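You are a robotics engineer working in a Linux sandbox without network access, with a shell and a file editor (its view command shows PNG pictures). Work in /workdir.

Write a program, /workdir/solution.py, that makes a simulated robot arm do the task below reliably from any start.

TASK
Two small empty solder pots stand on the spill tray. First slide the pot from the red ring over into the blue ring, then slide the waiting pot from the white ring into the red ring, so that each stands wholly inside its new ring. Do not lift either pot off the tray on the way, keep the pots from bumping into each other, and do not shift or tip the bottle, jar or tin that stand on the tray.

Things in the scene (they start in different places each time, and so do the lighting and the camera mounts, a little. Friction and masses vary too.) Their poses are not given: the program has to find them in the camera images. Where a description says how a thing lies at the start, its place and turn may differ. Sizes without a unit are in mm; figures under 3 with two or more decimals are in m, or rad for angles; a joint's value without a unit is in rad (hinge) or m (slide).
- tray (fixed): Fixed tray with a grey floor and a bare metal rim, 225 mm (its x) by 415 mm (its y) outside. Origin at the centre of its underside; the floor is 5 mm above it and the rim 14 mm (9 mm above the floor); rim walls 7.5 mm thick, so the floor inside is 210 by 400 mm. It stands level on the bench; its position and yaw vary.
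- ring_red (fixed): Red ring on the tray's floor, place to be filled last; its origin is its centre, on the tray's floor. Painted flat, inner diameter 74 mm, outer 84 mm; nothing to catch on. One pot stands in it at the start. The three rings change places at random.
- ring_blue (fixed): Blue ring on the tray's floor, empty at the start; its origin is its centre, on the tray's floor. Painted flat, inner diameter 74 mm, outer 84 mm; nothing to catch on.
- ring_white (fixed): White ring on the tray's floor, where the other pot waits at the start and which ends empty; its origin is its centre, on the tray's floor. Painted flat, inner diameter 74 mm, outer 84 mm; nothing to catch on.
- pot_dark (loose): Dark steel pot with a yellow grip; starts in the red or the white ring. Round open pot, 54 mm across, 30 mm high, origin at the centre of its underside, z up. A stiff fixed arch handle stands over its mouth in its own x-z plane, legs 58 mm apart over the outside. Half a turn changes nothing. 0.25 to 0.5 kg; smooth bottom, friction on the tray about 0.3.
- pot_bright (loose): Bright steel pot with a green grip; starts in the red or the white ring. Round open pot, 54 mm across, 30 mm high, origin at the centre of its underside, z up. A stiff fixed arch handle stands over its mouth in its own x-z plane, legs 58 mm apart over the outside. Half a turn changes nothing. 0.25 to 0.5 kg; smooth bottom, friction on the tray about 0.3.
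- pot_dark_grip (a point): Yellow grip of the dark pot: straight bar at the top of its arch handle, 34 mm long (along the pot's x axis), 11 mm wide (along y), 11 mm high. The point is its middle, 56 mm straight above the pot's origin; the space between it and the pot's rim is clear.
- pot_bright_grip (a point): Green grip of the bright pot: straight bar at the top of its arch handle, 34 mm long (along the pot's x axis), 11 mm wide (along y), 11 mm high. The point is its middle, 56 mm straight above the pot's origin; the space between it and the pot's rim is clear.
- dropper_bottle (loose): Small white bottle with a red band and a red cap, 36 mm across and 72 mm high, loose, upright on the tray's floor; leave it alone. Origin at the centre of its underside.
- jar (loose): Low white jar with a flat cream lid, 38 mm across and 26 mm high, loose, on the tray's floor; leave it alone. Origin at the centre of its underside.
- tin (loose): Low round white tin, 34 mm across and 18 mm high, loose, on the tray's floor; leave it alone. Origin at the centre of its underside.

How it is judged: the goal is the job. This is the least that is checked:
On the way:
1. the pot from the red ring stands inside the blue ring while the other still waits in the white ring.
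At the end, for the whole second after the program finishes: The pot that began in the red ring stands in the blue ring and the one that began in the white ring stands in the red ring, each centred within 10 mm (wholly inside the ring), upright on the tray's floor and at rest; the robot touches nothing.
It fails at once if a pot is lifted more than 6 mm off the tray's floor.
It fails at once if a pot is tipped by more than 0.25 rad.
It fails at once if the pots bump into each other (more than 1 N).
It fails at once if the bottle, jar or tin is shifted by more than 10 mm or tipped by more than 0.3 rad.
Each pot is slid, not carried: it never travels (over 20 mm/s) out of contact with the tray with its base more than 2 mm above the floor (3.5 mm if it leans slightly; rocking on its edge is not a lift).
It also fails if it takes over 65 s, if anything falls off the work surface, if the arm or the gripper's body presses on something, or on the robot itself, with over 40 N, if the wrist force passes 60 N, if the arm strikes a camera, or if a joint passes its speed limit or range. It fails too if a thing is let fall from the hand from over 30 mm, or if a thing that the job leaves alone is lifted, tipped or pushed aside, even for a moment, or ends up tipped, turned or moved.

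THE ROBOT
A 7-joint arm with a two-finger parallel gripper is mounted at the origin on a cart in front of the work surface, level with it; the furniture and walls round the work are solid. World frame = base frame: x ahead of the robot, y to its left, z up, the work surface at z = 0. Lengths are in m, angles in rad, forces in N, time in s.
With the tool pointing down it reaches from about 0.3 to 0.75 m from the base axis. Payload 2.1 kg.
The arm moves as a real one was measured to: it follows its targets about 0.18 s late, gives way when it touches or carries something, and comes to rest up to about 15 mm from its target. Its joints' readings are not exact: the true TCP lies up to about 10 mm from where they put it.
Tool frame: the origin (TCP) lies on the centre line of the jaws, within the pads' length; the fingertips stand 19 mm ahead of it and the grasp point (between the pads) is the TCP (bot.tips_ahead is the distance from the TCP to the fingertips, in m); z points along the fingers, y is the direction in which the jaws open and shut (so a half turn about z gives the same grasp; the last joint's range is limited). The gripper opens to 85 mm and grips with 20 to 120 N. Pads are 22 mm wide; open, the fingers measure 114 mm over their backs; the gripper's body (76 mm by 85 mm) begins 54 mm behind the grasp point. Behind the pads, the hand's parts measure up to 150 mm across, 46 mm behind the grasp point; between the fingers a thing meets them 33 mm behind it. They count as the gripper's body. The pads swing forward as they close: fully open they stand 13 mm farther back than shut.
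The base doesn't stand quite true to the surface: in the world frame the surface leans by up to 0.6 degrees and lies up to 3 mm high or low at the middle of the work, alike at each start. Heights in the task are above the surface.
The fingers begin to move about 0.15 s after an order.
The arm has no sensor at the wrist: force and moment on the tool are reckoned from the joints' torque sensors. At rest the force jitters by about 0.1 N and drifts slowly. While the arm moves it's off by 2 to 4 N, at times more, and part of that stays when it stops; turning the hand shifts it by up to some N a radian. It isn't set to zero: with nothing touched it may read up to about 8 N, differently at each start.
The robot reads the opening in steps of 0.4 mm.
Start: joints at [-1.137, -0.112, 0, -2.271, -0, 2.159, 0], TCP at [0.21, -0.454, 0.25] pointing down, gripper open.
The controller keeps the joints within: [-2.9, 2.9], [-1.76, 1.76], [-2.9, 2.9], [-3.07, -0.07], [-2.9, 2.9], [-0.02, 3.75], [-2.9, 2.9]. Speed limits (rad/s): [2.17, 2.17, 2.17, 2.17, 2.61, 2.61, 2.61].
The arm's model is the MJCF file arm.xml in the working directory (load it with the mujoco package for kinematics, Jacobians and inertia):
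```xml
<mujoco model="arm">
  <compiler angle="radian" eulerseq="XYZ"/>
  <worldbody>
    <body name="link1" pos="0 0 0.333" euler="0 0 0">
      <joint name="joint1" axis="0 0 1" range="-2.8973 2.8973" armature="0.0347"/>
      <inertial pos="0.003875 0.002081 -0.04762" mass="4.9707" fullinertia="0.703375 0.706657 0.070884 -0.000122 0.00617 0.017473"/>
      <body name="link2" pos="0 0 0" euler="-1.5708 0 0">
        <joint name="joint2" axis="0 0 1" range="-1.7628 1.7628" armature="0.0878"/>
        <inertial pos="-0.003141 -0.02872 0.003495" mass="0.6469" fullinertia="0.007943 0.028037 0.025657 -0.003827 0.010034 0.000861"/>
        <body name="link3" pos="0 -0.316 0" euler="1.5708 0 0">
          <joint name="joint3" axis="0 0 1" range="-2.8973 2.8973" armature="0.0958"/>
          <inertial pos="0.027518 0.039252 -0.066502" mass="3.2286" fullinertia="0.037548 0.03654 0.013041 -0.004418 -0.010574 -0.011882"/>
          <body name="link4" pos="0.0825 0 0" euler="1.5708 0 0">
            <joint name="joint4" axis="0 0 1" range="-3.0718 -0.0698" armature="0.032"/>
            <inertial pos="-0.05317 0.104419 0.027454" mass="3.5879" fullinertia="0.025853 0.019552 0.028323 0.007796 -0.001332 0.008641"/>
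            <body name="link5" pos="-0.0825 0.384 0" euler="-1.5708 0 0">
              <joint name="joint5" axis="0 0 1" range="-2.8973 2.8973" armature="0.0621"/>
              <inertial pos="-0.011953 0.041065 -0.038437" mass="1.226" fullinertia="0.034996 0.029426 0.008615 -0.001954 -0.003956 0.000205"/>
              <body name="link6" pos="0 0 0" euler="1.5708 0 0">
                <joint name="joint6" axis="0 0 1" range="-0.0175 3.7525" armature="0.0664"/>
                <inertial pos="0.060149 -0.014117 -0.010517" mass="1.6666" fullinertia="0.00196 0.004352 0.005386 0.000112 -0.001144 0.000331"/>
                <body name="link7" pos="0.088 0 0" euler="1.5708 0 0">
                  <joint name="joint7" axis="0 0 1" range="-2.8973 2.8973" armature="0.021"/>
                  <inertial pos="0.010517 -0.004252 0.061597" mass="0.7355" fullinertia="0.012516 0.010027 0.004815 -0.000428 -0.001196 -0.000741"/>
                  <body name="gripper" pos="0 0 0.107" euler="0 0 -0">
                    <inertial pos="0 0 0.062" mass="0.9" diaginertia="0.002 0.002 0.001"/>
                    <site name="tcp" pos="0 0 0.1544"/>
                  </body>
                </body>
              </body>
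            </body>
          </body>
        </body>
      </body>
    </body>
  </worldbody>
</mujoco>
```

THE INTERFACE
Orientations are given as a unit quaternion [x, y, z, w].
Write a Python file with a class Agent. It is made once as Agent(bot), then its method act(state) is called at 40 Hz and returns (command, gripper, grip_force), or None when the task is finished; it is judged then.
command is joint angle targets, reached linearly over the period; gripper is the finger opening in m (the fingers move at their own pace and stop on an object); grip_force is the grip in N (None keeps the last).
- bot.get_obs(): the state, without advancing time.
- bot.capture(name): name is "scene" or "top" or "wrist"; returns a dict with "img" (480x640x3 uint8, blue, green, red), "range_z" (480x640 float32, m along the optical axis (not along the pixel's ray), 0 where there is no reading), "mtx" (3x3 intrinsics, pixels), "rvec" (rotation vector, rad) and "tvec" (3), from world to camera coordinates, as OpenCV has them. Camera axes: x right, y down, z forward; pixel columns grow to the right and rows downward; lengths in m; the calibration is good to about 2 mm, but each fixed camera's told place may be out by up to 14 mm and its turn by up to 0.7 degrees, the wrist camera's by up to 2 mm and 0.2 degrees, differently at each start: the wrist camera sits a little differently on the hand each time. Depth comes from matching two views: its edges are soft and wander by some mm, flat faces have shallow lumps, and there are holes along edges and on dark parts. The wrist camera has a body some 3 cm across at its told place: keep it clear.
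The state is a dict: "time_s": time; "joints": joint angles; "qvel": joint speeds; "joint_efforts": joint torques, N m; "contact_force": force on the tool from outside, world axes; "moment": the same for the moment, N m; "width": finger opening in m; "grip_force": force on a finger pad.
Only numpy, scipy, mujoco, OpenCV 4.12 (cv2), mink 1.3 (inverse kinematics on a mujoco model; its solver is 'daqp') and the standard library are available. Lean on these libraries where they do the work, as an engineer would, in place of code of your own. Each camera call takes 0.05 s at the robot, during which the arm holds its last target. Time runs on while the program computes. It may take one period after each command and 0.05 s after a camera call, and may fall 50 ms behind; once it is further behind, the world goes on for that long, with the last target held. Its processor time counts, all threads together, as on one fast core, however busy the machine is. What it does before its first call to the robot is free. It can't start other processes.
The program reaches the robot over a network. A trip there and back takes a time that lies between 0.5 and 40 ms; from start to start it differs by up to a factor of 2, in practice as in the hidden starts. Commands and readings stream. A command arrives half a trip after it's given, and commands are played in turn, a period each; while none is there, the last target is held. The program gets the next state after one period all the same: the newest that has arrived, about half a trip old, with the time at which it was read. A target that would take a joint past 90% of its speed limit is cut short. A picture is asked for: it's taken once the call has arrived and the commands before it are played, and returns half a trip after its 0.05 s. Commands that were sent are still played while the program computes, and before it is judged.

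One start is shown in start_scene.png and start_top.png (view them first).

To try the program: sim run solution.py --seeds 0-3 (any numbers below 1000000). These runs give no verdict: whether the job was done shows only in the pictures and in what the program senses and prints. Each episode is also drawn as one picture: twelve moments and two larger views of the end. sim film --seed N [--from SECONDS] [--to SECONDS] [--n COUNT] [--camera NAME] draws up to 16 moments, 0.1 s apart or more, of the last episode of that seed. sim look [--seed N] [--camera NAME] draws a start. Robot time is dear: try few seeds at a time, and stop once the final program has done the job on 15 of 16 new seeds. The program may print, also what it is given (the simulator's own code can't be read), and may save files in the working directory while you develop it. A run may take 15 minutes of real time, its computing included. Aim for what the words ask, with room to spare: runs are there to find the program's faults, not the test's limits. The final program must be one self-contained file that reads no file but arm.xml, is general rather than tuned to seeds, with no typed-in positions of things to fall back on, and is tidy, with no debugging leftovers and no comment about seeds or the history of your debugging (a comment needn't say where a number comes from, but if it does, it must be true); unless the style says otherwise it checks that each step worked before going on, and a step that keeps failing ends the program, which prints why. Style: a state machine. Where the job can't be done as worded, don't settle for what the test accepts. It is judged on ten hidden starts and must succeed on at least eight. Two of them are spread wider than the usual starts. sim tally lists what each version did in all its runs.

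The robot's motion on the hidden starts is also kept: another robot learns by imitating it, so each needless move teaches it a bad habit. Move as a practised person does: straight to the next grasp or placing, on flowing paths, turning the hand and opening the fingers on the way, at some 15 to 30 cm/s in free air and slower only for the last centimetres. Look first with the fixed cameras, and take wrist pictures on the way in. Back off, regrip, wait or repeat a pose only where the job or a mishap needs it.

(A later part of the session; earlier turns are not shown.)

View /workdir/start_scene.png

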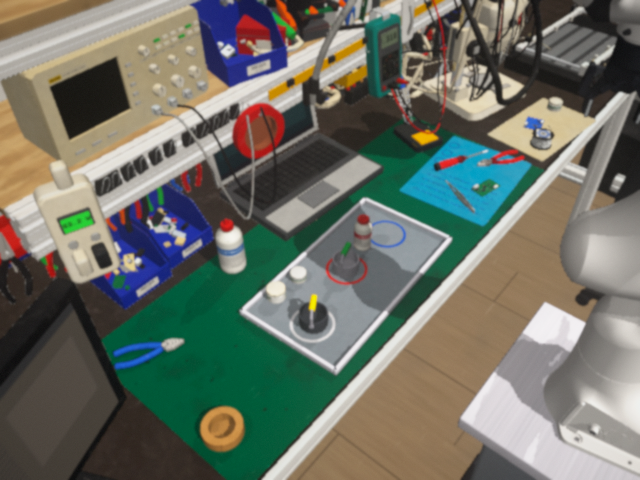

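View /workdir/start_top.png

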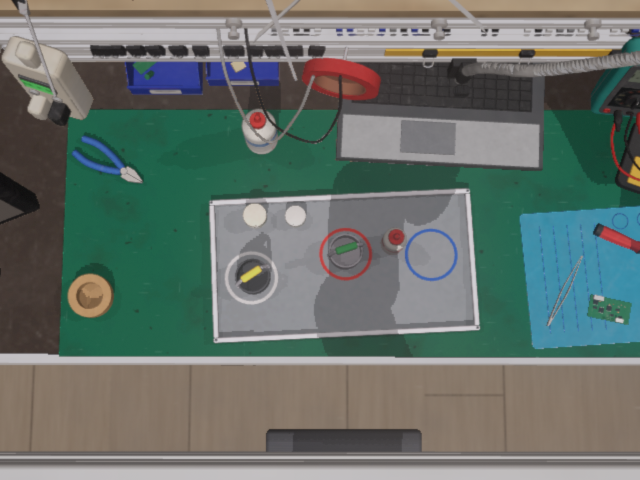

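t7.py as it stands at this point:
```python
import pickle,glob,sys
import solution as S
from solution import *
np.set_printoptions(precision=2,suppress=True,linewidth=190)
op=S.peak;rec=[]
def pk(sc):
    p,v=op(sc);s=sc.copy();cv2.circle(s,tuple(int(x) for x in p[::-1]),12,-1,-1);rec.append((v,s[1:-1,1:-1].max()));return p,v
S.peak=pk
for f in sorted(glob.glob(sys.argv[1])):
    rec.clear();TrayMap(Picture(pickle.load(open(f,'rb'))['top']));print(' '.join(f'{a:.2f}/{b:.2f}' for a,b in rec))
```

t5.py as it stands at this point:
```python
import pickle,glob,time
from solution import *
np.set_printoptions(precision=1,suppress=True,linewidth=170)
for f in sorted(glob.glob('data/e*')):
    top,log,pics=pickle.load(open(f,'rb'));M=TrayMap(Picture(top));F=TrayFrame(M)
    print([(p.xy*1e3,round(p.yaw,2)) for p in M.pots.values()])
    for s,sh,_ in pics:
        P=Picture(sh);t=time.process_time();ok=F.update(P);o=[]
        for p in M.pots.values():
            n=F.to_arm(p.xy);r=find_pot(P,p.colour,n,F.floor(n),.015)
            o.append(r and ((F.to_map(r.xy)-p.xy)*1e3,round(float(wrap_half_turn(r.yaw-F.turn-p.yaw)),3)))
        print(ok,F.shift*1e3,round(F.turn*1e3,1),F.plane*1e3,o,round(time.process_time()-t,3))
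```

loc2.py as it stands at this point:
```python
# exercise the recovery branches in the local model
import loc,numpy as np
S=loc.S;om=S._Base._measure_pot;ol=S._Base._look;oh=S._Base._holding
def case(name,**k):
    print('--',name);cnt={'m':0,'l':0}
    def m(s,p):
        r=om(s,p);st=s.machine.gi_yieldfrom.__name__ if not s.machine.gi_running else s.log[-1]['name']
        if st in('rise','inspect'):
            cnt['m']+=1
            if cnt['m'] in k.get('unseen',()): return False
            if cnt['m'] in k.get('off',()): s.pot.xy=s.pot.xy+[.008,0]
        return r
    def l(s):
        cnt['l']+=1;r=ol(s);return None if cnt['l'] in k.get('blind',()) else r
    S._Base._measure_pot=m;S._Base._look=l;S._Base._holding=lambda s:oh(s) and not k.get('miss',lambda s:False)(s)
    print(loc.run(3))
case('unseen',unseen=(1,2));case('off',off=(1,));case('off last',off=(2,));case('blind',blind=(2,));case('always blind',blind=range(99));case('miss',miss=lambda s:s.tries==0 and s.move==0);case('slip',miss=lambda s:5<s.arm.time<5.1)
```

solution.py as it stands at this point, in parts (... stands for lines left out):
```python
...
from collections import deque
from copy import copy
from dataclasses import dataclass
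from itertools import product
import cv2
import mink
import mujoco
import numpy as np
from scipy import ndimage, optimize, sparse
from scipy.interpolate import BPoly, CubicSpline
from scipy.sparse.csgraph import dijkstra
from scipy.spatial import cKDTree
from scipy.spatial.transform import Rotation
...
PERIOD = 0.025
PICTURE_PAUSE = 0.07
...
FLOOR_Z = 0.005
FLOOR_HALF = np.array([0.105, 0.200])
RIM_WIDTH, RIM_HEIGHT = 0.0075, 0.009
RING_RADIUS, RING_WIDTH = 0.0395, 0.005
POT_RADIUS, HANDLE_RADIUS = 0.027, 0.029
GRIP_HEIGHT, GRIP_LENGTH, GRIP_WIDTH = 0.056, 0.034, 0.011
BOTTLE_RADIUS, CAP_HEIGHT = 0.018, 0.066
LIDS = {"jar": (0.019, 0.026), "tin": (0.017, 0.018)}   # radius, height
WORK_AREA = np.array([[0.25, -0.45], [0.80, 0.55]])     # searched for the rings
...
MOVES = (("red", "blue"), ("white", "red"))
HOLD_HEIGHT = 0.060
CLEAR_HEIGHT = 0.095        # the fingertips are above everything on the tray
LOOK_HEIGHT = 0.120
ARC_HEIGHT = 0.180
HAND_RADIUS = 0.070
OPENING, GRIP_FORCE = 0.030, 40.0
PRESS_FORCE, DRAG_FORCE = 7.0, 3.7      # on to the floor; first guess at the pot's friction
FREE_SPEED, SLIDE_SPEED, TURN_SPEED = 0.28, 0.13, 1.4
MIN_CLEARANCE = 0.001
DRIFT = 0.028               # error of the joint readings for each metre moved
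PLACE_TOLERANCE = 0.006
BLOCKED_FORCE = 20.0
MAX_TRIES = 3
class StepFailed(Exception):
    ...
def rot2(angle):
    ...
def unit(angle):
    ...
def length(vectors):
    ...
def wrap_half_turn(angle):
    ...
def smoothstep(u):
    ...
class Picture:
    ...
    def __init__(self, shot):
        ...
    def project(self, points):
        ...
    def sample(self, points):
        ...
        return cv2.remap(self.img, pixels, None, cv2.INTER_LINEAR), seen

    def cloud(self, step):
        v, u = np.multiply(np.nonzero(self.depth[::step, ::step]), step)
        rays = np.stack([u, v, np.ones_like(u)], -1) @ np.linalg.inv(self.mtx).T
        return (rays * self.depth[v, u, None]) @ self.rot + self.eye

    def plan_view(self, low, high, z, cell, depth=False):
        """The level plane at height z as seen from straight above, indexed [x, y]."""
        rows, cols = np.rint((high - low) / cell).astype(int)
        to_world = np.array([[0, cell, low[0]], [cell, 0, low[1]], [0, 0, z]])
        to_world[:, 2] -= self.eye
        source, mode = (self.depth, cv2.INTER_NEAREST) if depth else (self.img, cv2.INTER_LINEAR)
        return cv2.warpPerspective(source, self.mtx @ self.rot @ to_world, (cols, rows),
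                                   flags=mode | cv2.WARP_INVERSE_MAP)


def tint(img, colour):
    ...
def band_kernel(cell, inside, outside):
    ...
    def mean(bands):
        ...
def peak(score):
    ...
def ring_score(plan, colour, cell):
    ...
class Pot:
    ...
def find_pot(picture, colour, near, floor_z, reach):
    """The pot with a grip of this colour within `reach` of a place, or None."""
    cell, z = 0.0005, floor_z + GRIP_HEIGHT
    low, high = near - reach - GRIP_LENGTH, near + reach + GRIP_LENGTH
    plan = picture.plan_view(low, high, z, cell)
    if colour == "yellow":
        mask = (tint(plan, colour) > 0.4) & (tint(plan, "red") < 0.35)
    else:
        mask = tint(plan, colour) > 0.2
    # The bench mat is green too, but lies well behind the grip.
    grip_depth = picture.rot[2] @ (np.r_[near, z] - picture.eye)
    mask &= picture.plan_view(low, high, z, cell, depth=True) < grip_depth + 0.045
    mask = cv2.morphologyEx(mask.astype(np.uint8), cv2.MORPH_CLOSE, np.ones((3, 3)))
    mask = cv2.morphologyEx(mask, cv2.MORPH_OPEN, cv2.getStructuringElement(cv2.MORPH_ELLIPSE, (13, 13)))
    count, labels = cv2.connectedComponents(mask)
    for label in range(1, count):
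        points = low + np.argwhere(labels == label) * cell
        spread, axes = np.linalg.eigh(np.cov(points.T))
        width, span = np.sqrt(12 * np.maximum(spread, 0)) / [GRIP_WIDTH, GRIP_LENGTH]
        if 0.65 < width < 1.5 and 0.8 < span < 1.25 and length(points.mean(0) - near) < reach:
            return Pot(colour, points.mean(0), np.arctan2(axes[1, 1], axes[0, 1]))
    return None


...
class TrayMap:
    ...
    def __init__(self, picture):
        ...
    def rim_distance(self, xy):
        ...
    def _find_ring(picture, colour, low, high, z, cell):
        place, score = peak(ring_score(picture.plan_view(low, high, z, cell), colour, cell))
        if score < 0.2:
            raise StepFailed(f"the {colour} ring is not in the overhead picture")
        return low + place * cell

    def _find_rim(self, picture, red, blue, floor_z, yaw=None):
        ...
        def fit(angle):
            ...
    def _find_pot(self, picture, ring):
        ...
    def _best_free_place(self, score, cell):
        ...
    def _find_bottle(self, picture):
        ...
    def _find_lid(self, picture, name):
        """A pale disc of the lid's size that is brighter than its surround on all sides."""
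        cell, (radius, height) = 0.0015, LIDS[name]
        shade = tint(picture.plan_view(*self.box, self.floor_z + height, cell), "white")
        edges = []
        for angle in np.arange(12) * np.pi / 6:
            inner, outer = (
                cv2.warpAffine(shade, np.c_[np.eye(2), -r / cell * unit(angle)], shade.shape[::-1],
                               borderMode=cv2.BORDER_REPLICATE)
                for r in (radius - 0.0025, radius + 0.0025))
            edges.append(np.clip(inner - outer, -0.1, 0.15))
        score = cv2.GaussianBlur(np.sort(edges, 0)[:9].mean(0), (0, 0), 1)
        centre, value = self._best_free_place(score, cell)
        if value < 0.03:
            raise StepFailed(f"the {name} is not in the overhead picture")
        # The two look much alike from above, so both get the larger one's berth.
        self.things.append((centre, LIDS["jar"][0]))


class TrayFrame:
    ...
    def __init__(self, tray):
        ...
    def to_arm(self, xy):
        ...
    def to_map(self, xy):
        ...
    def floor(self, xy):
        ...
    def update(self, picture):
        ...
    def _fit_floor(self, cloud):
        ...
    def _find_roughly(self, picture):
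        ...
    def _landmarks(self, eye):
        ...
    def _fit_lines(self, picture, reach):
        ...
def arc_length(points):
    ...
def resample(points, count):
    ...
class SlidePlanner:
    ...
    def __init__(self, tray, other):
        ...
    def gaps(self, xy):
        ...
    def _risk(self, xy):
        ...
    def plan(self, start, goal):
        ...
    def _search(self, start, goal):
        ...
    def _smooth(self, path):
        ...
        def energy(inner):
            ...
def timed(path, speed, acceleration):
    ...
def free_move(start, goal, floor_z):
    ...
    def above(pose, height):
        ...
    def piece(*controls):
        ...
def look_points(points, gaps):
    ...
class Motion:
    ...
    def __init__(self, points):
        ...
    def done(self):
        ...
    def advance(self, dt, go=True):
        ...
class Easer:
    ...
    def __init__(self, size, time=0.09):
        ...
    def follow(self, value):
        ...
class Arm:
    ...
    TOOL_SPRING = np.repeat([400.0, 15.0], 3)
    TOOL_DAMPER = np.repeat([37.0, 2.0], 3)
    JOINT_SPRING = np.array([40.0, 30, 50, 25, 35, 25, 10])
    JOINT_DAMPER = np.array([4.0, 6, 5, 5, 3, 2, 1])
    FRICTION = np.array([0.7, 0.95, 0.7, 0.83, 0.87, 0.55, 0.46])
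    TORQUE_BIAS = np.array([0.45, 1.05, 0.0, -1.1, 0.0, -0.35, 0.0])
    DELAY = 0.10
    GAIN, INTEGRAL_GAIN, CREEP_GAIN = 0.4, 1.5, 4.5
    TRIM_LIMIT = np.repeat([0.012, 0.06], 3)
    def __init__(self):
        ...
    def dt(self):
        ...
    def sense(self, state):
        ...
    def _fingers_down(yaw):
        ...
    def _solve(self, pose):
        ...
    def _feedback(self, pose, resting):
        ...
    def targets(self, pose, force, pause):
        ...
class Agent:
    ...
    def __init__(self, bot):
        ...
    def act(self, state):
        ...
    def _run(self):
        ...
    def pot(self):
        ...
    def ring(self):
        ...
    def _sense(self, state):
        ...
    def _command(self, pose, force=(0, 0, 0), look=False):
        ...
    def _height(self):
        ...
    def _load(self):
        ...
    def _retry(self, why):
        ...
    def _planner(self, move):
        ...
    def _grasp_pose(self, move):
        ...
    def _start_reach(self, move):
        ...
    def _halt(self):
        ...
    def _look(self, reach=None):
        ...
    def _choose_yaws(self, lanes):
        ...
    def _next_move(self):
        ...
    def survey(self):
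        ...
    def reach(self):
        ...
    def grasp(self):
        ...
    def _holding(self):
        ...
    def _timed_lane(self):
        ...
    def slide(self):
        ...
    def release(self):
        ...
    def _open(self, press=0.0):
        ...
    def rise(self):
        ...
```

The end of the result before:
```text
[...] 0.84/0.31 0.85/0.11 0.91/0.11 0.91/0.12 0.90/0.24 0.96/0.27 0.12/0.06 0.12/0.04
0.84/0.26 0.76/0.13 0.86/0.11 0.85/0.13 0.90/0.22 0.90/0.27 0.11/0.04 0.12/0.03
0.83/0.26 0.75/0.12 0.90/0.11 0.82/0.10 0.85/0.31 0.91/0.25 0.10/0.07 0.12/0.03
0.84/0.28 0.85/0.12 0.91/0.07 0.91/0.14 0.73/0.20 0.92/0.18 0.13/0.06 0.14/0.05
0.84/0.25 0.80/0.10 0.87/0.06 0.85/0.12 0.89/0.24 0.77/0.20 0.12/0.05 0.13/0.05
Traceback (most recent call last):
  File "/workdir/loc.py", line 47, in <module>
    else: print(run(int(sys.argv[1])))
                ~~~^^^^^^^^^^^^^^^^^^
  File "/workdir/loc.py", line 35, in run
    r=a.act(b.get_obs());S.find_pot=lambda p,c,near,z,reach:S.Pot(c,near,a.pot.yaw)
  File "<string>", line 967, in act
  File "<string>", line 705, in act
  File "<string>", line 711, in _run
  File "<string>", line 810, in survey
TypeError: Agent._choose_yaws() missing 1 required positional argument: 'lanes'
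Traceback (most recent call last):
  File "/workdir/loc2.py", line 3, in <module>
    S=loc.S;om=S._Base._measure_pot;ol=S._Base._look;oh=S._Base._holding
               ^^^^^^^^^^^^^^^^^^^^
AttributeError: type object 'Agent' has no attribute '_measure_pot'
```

```bash
cd /workdir; { head -8 ed.py; echo 'realrep=rep; rep=lambda *a:None'; tail -n +8 ed2.py | head -n -1; cat <<'E'
rep=realrep
between("    def plan_view(","def tint(",'''    def _warp(self, source, mode, low, high, z, cell):
        rows, cols = np.rint((high - low) / cell).astype(int)
        to_world = np.array([[0, cell, low[0]], [cell, 0, low[1]], [0, 0, z]])
        to_world[:, 2] -= self.eye
        return cv2.warpPerspective(source, self.mtx @ self.rot @ to_world, (cols, rows),
                                   flags=mode | cv2.WARP_INVERSE_MAP)

    def plan_view(self, low, high, z, cell):
        """The level plane at height z as seen from straight above, indexed [x, y]."""
        return self._warp(self.img, cv2.INTER_LINEAR, low, high, z, cell)

    def plan_heights(self, low, high, z, cell):
        """For each cell of that view, how far above z the surface seen is; 0 if not known."""
        depth = self._warp(self.depth, cv2.INTER_NEAREST, low, high, z, cell)
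        xy = low + np.moveaxis(np.indices(depth.shape), 0, -1) * cell
        plane_depth = (xy - self.eye[:2]) @ self.rot[2, :2] + (z - self.eye[2]) * self.rot[2, 2]
        return np.where(depth > 0, (self.eye[2] - z) * (1 - depth / plane_depth), 0)


''')
between("    # The bench mat is green","    mask = cv2.morphologyEx(mask.as",'''    mask &= picture.plan_heights(low, high, z, cell) > -0.04    # the bench mat is green too
''')
rep("A pale disc of the lid's size that is brighter than its surround on all sides.","A raised disc of the lid's size that is brighter than its surround on all sides.")
rep('''        centre, value = self._best_free_place(score, cell)
        if value < 0.03:''','''        raised = picture.plan_heights(*self.box, self.floor_z, cell)
        raised = cv2.GaussianBlur(np.clip(raised, -0.005, 0.02), (0, 0), 0.006 / cell)
        centre, value = self._best_free_place(score + 5 * np.minimum(raised - 0.005, 0.007), cell)
        if value < 0.04:''')
rep("        if score < 0.2:\n","        if score < 0.35:\n")
open('solution.py','w').write(s)
E
} > ed3.py; python ed3.py
export OMP_NUM_THREADS=1 OPENBLAS_NUM_THREADS=1; python t7.py 'data/g*' | cut -c51-; python t1.py 'data/g*'; python t5.py | head -9; python loc.py 4; python loc2.py
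```

```text
0.90/0.25 0.14/0.08 0.16/0.03
0.89/0.23 0.13/0.08 0.16/0.02
0.92/0.26 0.16/0.08 0.16/0.04
0.91/0.17 0.14/0.08 0.16/0.03
0.91/0.23 0.15/0.08 0.15/0.03
0.72/0.17 0.13/0.07 0.14/0.04
0.91/0.23 0.12/0.07 0.11/0.03
0.96/0.27 0.16/0.09 0.16/0.06
0.90/0.27 0.14/0.07 0.16/0.03
0.91/0.25 0.14/0.10 0.16/0.04
0.92/0.18 0.17/0.10 0.17/0.08
0.77/0.20 0.15/0.08 0.16/0.03
0.38 0.11 [0.4641 0.0154] 0.019 0.0075 329 [ 7.6  8.  22.5 31.9]
0.41 0.14 [ 0.4976 -0.0031] -0.108 0.0094 1054 [12.2 20.3 14.9 26.3]
0.42 0.13 [0.4732 0.1611] 0.09 0.0008 1093 [24.3 32.5 17.6 19.1]
0.42 0.12 [0.4817 0.073 ] -0.089 0.0129 389 [15.3 31.1 21.5 32.7]
0.41 0.15 [0.4853 0.0931] -0.054 0.0003 983 [17.4 32.6  6.   6. ]
0.40 0.14 [0.4645 0.0004] -0.019 0.0124 389 [32.3 31.8 11.3 12. ]
0.43 0.14 [0.4774 0.111 ] -0.093 -0.0112 1212 [18.4 16.   8.5  8.8]
0.42 0.14 [0.5033 0.1267] -0.049 -0.0005 1370 [13.7 12.   6.3  6.8]
0.42 0.14 [0.4797 0.1411] 0.054 0.0088 855 [13.5 13.5 18.  19.6]
0.43 0.15 [0.5021 0.0323] 0.05 0.0033 827 [15.7 13.5 11.8 23.6]
0.44 0.13 [0.4563 0.0982] -0.096 0.0027 707 [22.7 22.  16.6 22.9]
0.44 0.13 [ 0.4661 -0.0268] -0.083 0.0019 582 [20.1 25.5 33.6 30. ]
[(array([478.8, 161.2]), np.float64(2.56)), (array([500.9,  11.3]), np.float64(2.91))]
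True [ 16.5 -24.6] 3.4 [  8.6   8.6 -10.7] [None, (array([-0.7,  0.9]), 0.037)] 0.04
True [ 19.3 -19.8] 10.8 [11.3 13.3 -0.1] [(array([-0.7,  0.5]), -0.009), (array([-4.4,  0.5]), -0.133)] 0.016
True [ 20.2 -19.1] 8.7 [10.5 15.5  3.9] [(array([-0.7,  0.1]), -0.033), None] 0.018
True [ 19.3 -18.6] 9.7 [ 9.8 14.5  4.7] [(array([-0.5, -0.2]), -0.03), None] 0.018
True [ 19.3 -17.1] 10.7 [11.2 13.2  6.2] [None, None] 0.018
True [ 20.7 -15.7] 13.5 [ 9.9 14.8 10.3] [None, None] 0.016
True [ 19.8 -17.7] 9.5 [ 9.8 14.2  7.8] [None, None] 0.018
True [ 18.3 -22. ] 9.6 [ 8.5 15.2 -1.9] [(array([-1.5,  1. ]), -0.005), (array([-1.5,  0. ]), 0.002)] 0.018
The pot with the yellow grip stands in the blue ring, 0.8 mm off centre.
The pot with the green grip stands in the red ring, 0.4 mm off centre.
Done: both pots stand in their new rings.
[13.6  1.5  0.3  1.6  5.   1.1  0.  31. ]
-- unseen
Trying again: the pot is not seen after letting go.
The pot with the yellow grip stands in the blue ring, 1.4 mm off centre.
The pot with the green grip stands in the red ring, 1.8 mm off centre.
Done: both pots stand in their new rings.
[13.4  0.8  0.2  1.9  2.6  0.8  2.  33. ]
-- off
Trying again: the pot stands 8 mm off its ring's centre.
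The pot with the yellow grip stands in the blue ring, 1.1 mm off centre.
The pot with the green grip stands in the red ring, 1.8 mm off centre.
Done: both pots stand in their new rings.
[15.2  0.9  0.2  1.9  4.6  1.1  5.  43. ]
-- off last
The pot with the yellow grip stands in the blue ring, 1.4 mm off centre.
Trying again: the pot stands 7 mm off its ring's centre.
The pot with the green grip stands in the red ring, 0.7 mm off centre.
Done: both pots stand in their new rings.
[15.   1.2  0.3  1.9  4.3  1.   4.  51. ]
-- blind
Trying again: the tray is not recognised below the hand.
The pot with the yellow grip stands in the blue ring, 1.4 mm off centre.
The pot with the green grip stands in the red ring, 1.6 mm off centre.
Done: both pots stand in their new rings.
[12.2  1.3  0.3  1.8  8.3  1.5  2.  31. ]
-- always blind
Trying again: the tray is not recognised below the hand.
Trying again: the tray is not recognised below the hand.
Stopped in REACH: the tray is not recognised below the hand, after 3 tries.
Traceback (most recent call last):
  File "/workdir/loc2.py", line 17, in <module>
    case('unseen',unseen=(1,2));case('off',off=(1,));case('off last',off=(2,));case('blind',blind=(2,));case('always blind',blind=range(99));case('miss',miss=lambda s:s.tries==0 and s.move==0);case('slip',miss=lambda s:5<s.arm.time<5.1)
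                                                                                                        ~~~~^^^^^^^^^^^^^^^^^^^^^^^^^^^^^^^^
  File "/workdir/loc2.py", line 16, in case
    print(loc.run(3))
          ~~~~~~~^^^
  File "/workdir/loc.py", line 40, in run
    return np.r_[b.d.time,X.max(),X.std(),abs(E[n=='slide',:2]).max(),abs(E[n=='reach',:3]).max(),E[n=='reach',:3].std(),(still&(n[1:]=='slide')).sum(),(still&(n[1:]=='reach')).sum()]
                          ~~~~~^^
ValueError: zero-size array to reduction operation maximum which has no identity
```

```bash
cd /workdir; export OMP_NUM_THREADS=1 OPENBLAS_NUM_THREADS=1; sed -i "s/^case('unseen'.*case('miss'/case('miss'/" loc2.py; python loc2.py; cat solution.py wrap.txt > dev.py; sim run dev.py --seeds 4-7; python summ.py 4
```

```text
-- miss
Trying again: the fingers did not close on the grip.
The pot with the yellow grip stands in the blue ring, 1.4 mm off centre.
The pot with the green grip stands in the red ring, 1.6 mm off centre.
Done: both pots stand in their new rings.
[15.3  1.3  0.3  2.4  5.2  1.   2.  88. ]
-- slip
Trying again: the grip slipped from the fingers.
The pot with the yellow grip stands in the blue ring, 0.4 mm off centre.
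The pot with the green grip stands in the red ring, 1.6 mm off centre.
Done: both pots stand in their new rings.
[14.8  1.5  0.4  1.9  4.5  1.  11.  71. ]
seed 4: ran (16.68 s, 0.13 s of it while the program computed)
  peaks (forces smoothed over 0.04 s; joint_speed as a share of its limit): {'wrist_N': 10.62, 'joint_speed': 0.62}
  printed:
    The pot with the green grip stands in the blue ring, 2.6 mm off centre.
    The pot with the yellow grip stands in the red ring, 2.2 mm off centre.
    Done: both pots stand in their new rings.
    data/r1799217732034437115.pkl
seed 5: ran (15.06 s, 0.14 s of it while the program computed)
  peaks (forces smoothed over 0.04 s; joint_speed as a share of its limit): {'wrist_N': 9.35, 'joint_speed': 0.3}
  printed:
    The pot with the yellow grip stands in the blue ring, 1.6 mm off centre.
    The pot with the green grip stands in the red ring, 1.9 mm off centre.
    Done: both pots stand in their new rings.
    data/r1799217723905754577.pkl
seed 6: ran (13.63 s, 0.13 s of it while the program computed)
  peaks (forces smoothed over 0.04 s; joint_speed as a share of its limit): {'wrist_N': 10.27, 'joint_speed': 0.4}
  printed:
    The pot with the yellow grip stands in the blue ring, 1.8 mm off centre.
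    The pot with the green grip stands in the red ring, 3.9 mm off centre.
    Done: both pots stand in their new rings.
    data/r1799217721012786470.pkl
seed 7: ran (16.1 s, 0.14 s of it while the program computed)
  peaks (forces smoothed over 0.04 s; joint_speed as a share of its limit): {'wrist_N': 10.32, 'joint_speed': 0.65}
  printed:
    The pot with the yellow grip stands in the blue ring, 0.7 mm off centre.
    The pot with the green grip stands in the red ring, 1.2 mm off centre.
    Done: both pots stand in their new rings.
    data/r1799217728340502135.pkl
seed 4 drawn, picture: /workdir/pics/film_22_4.png
seed 5 drawn, picture: /workdir/pics/film_22_5.png
seed 6 drawn, picture: /workdir/pics/film_22_6.png
seed 7 drawn, picture: /workdir/pics/film_22_7.png
4 run
data/r1799217721012786470.pkl 12.1 shots 10 maxpause 0.092 reach err [2.5 3.1 5.9] reach load 1.7
  1.7s gaps rim 33.5 things 33.1 pot 92.5 | Fz 4.3..9.7 Fxy 7.0 | h [60.1 61.4] err 2.6 tilt 3.0 jumps [4.0] end [ 0.6 -0.8] hold 1.5 still 4 2
  3.5s gaps rim 10.5 things 16.5 pot 10.7 | Fz 3.7..8.0 Fxy 6.6 | h [59.4 60.9] err 6.0 tilt 17.0 jumps [3.2, 3.4, 1.8] end [-1.  -0.1] hold 0.4 still 4 2
data/r1799217723905754577.pkl 13.6 shots 11 maxpause 0.092 reach err [2.9 4.4 5.7] reach load 1.5
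  1.7s gaps rim 17.1 things 31.8 pot 101.6 | Fz 5.3..8.7 Fxy 5.6 | h [60.1 61.5] err 2.8 tilt 8.0 jumps [3.5] end [-0.2 -0.9] hold 1.5 still 4 2
  4.5s gaps rim 5.7 things 7.1 pot 5.8 | Fz 3.9..8.5 Fxy 6.0 | h [59.4 60.6] err 3.8 tilt 8.0 jumps [2.1, 0.5, 3.1, 1.6] end [-0.8 -0.7] hold 0.3 still 4 1
data/r1799217728340502135.pkl 14.6 shots 10 maxpause 0.092 reach err [4.2 4.7 6.3] reach load 1.8
  2.1s gaps rim 14.4 things 11.2 pot 104.4 | Fz 5.0..8.9 Fxy 5.3 | h [58.9 60.9] err 3.8 tilt 8.0 jumps [4.0] end [0.4 1.5] hold 1.2 still 4 2
  3.7s gaps rim 6.1 things 6.9 pot 24.7 | Fz 5.4..9.4 Fxy 6.1 | h [58.6 60. ] err 2.4 tilt 7.0 jumps [3.5, 1.0, 1.7] end [-0.3 -0.5] hold 0.8 still 4 2
data/r1799217732034437115.pkl 15.2 shots 12 maxpause 0.092 reach err [6.7 5.3 5.1] reach load 1.9
  2.3s gaps rim 14.9 things 14.6 pot 96.2 | Fz 5.5..9.0 Fxy 6.3 | h [58.5 61.2] err 3.8 tilt 9.0 jumps [3.9, 0.5] end [-0.7  2.3] hold 1.6 still 4 2
  4.3s gaps rim 6.1 things 11.7 pot 8.1 | Fz 4.3..10.1 Fxy 6.3 | h [59.2 61.2] err 4.4 tilt 12.0 jumps [3.4, 1.4, 2.4, 0.8] end [0.3 1.1] hold 0.2 still 4 2
```

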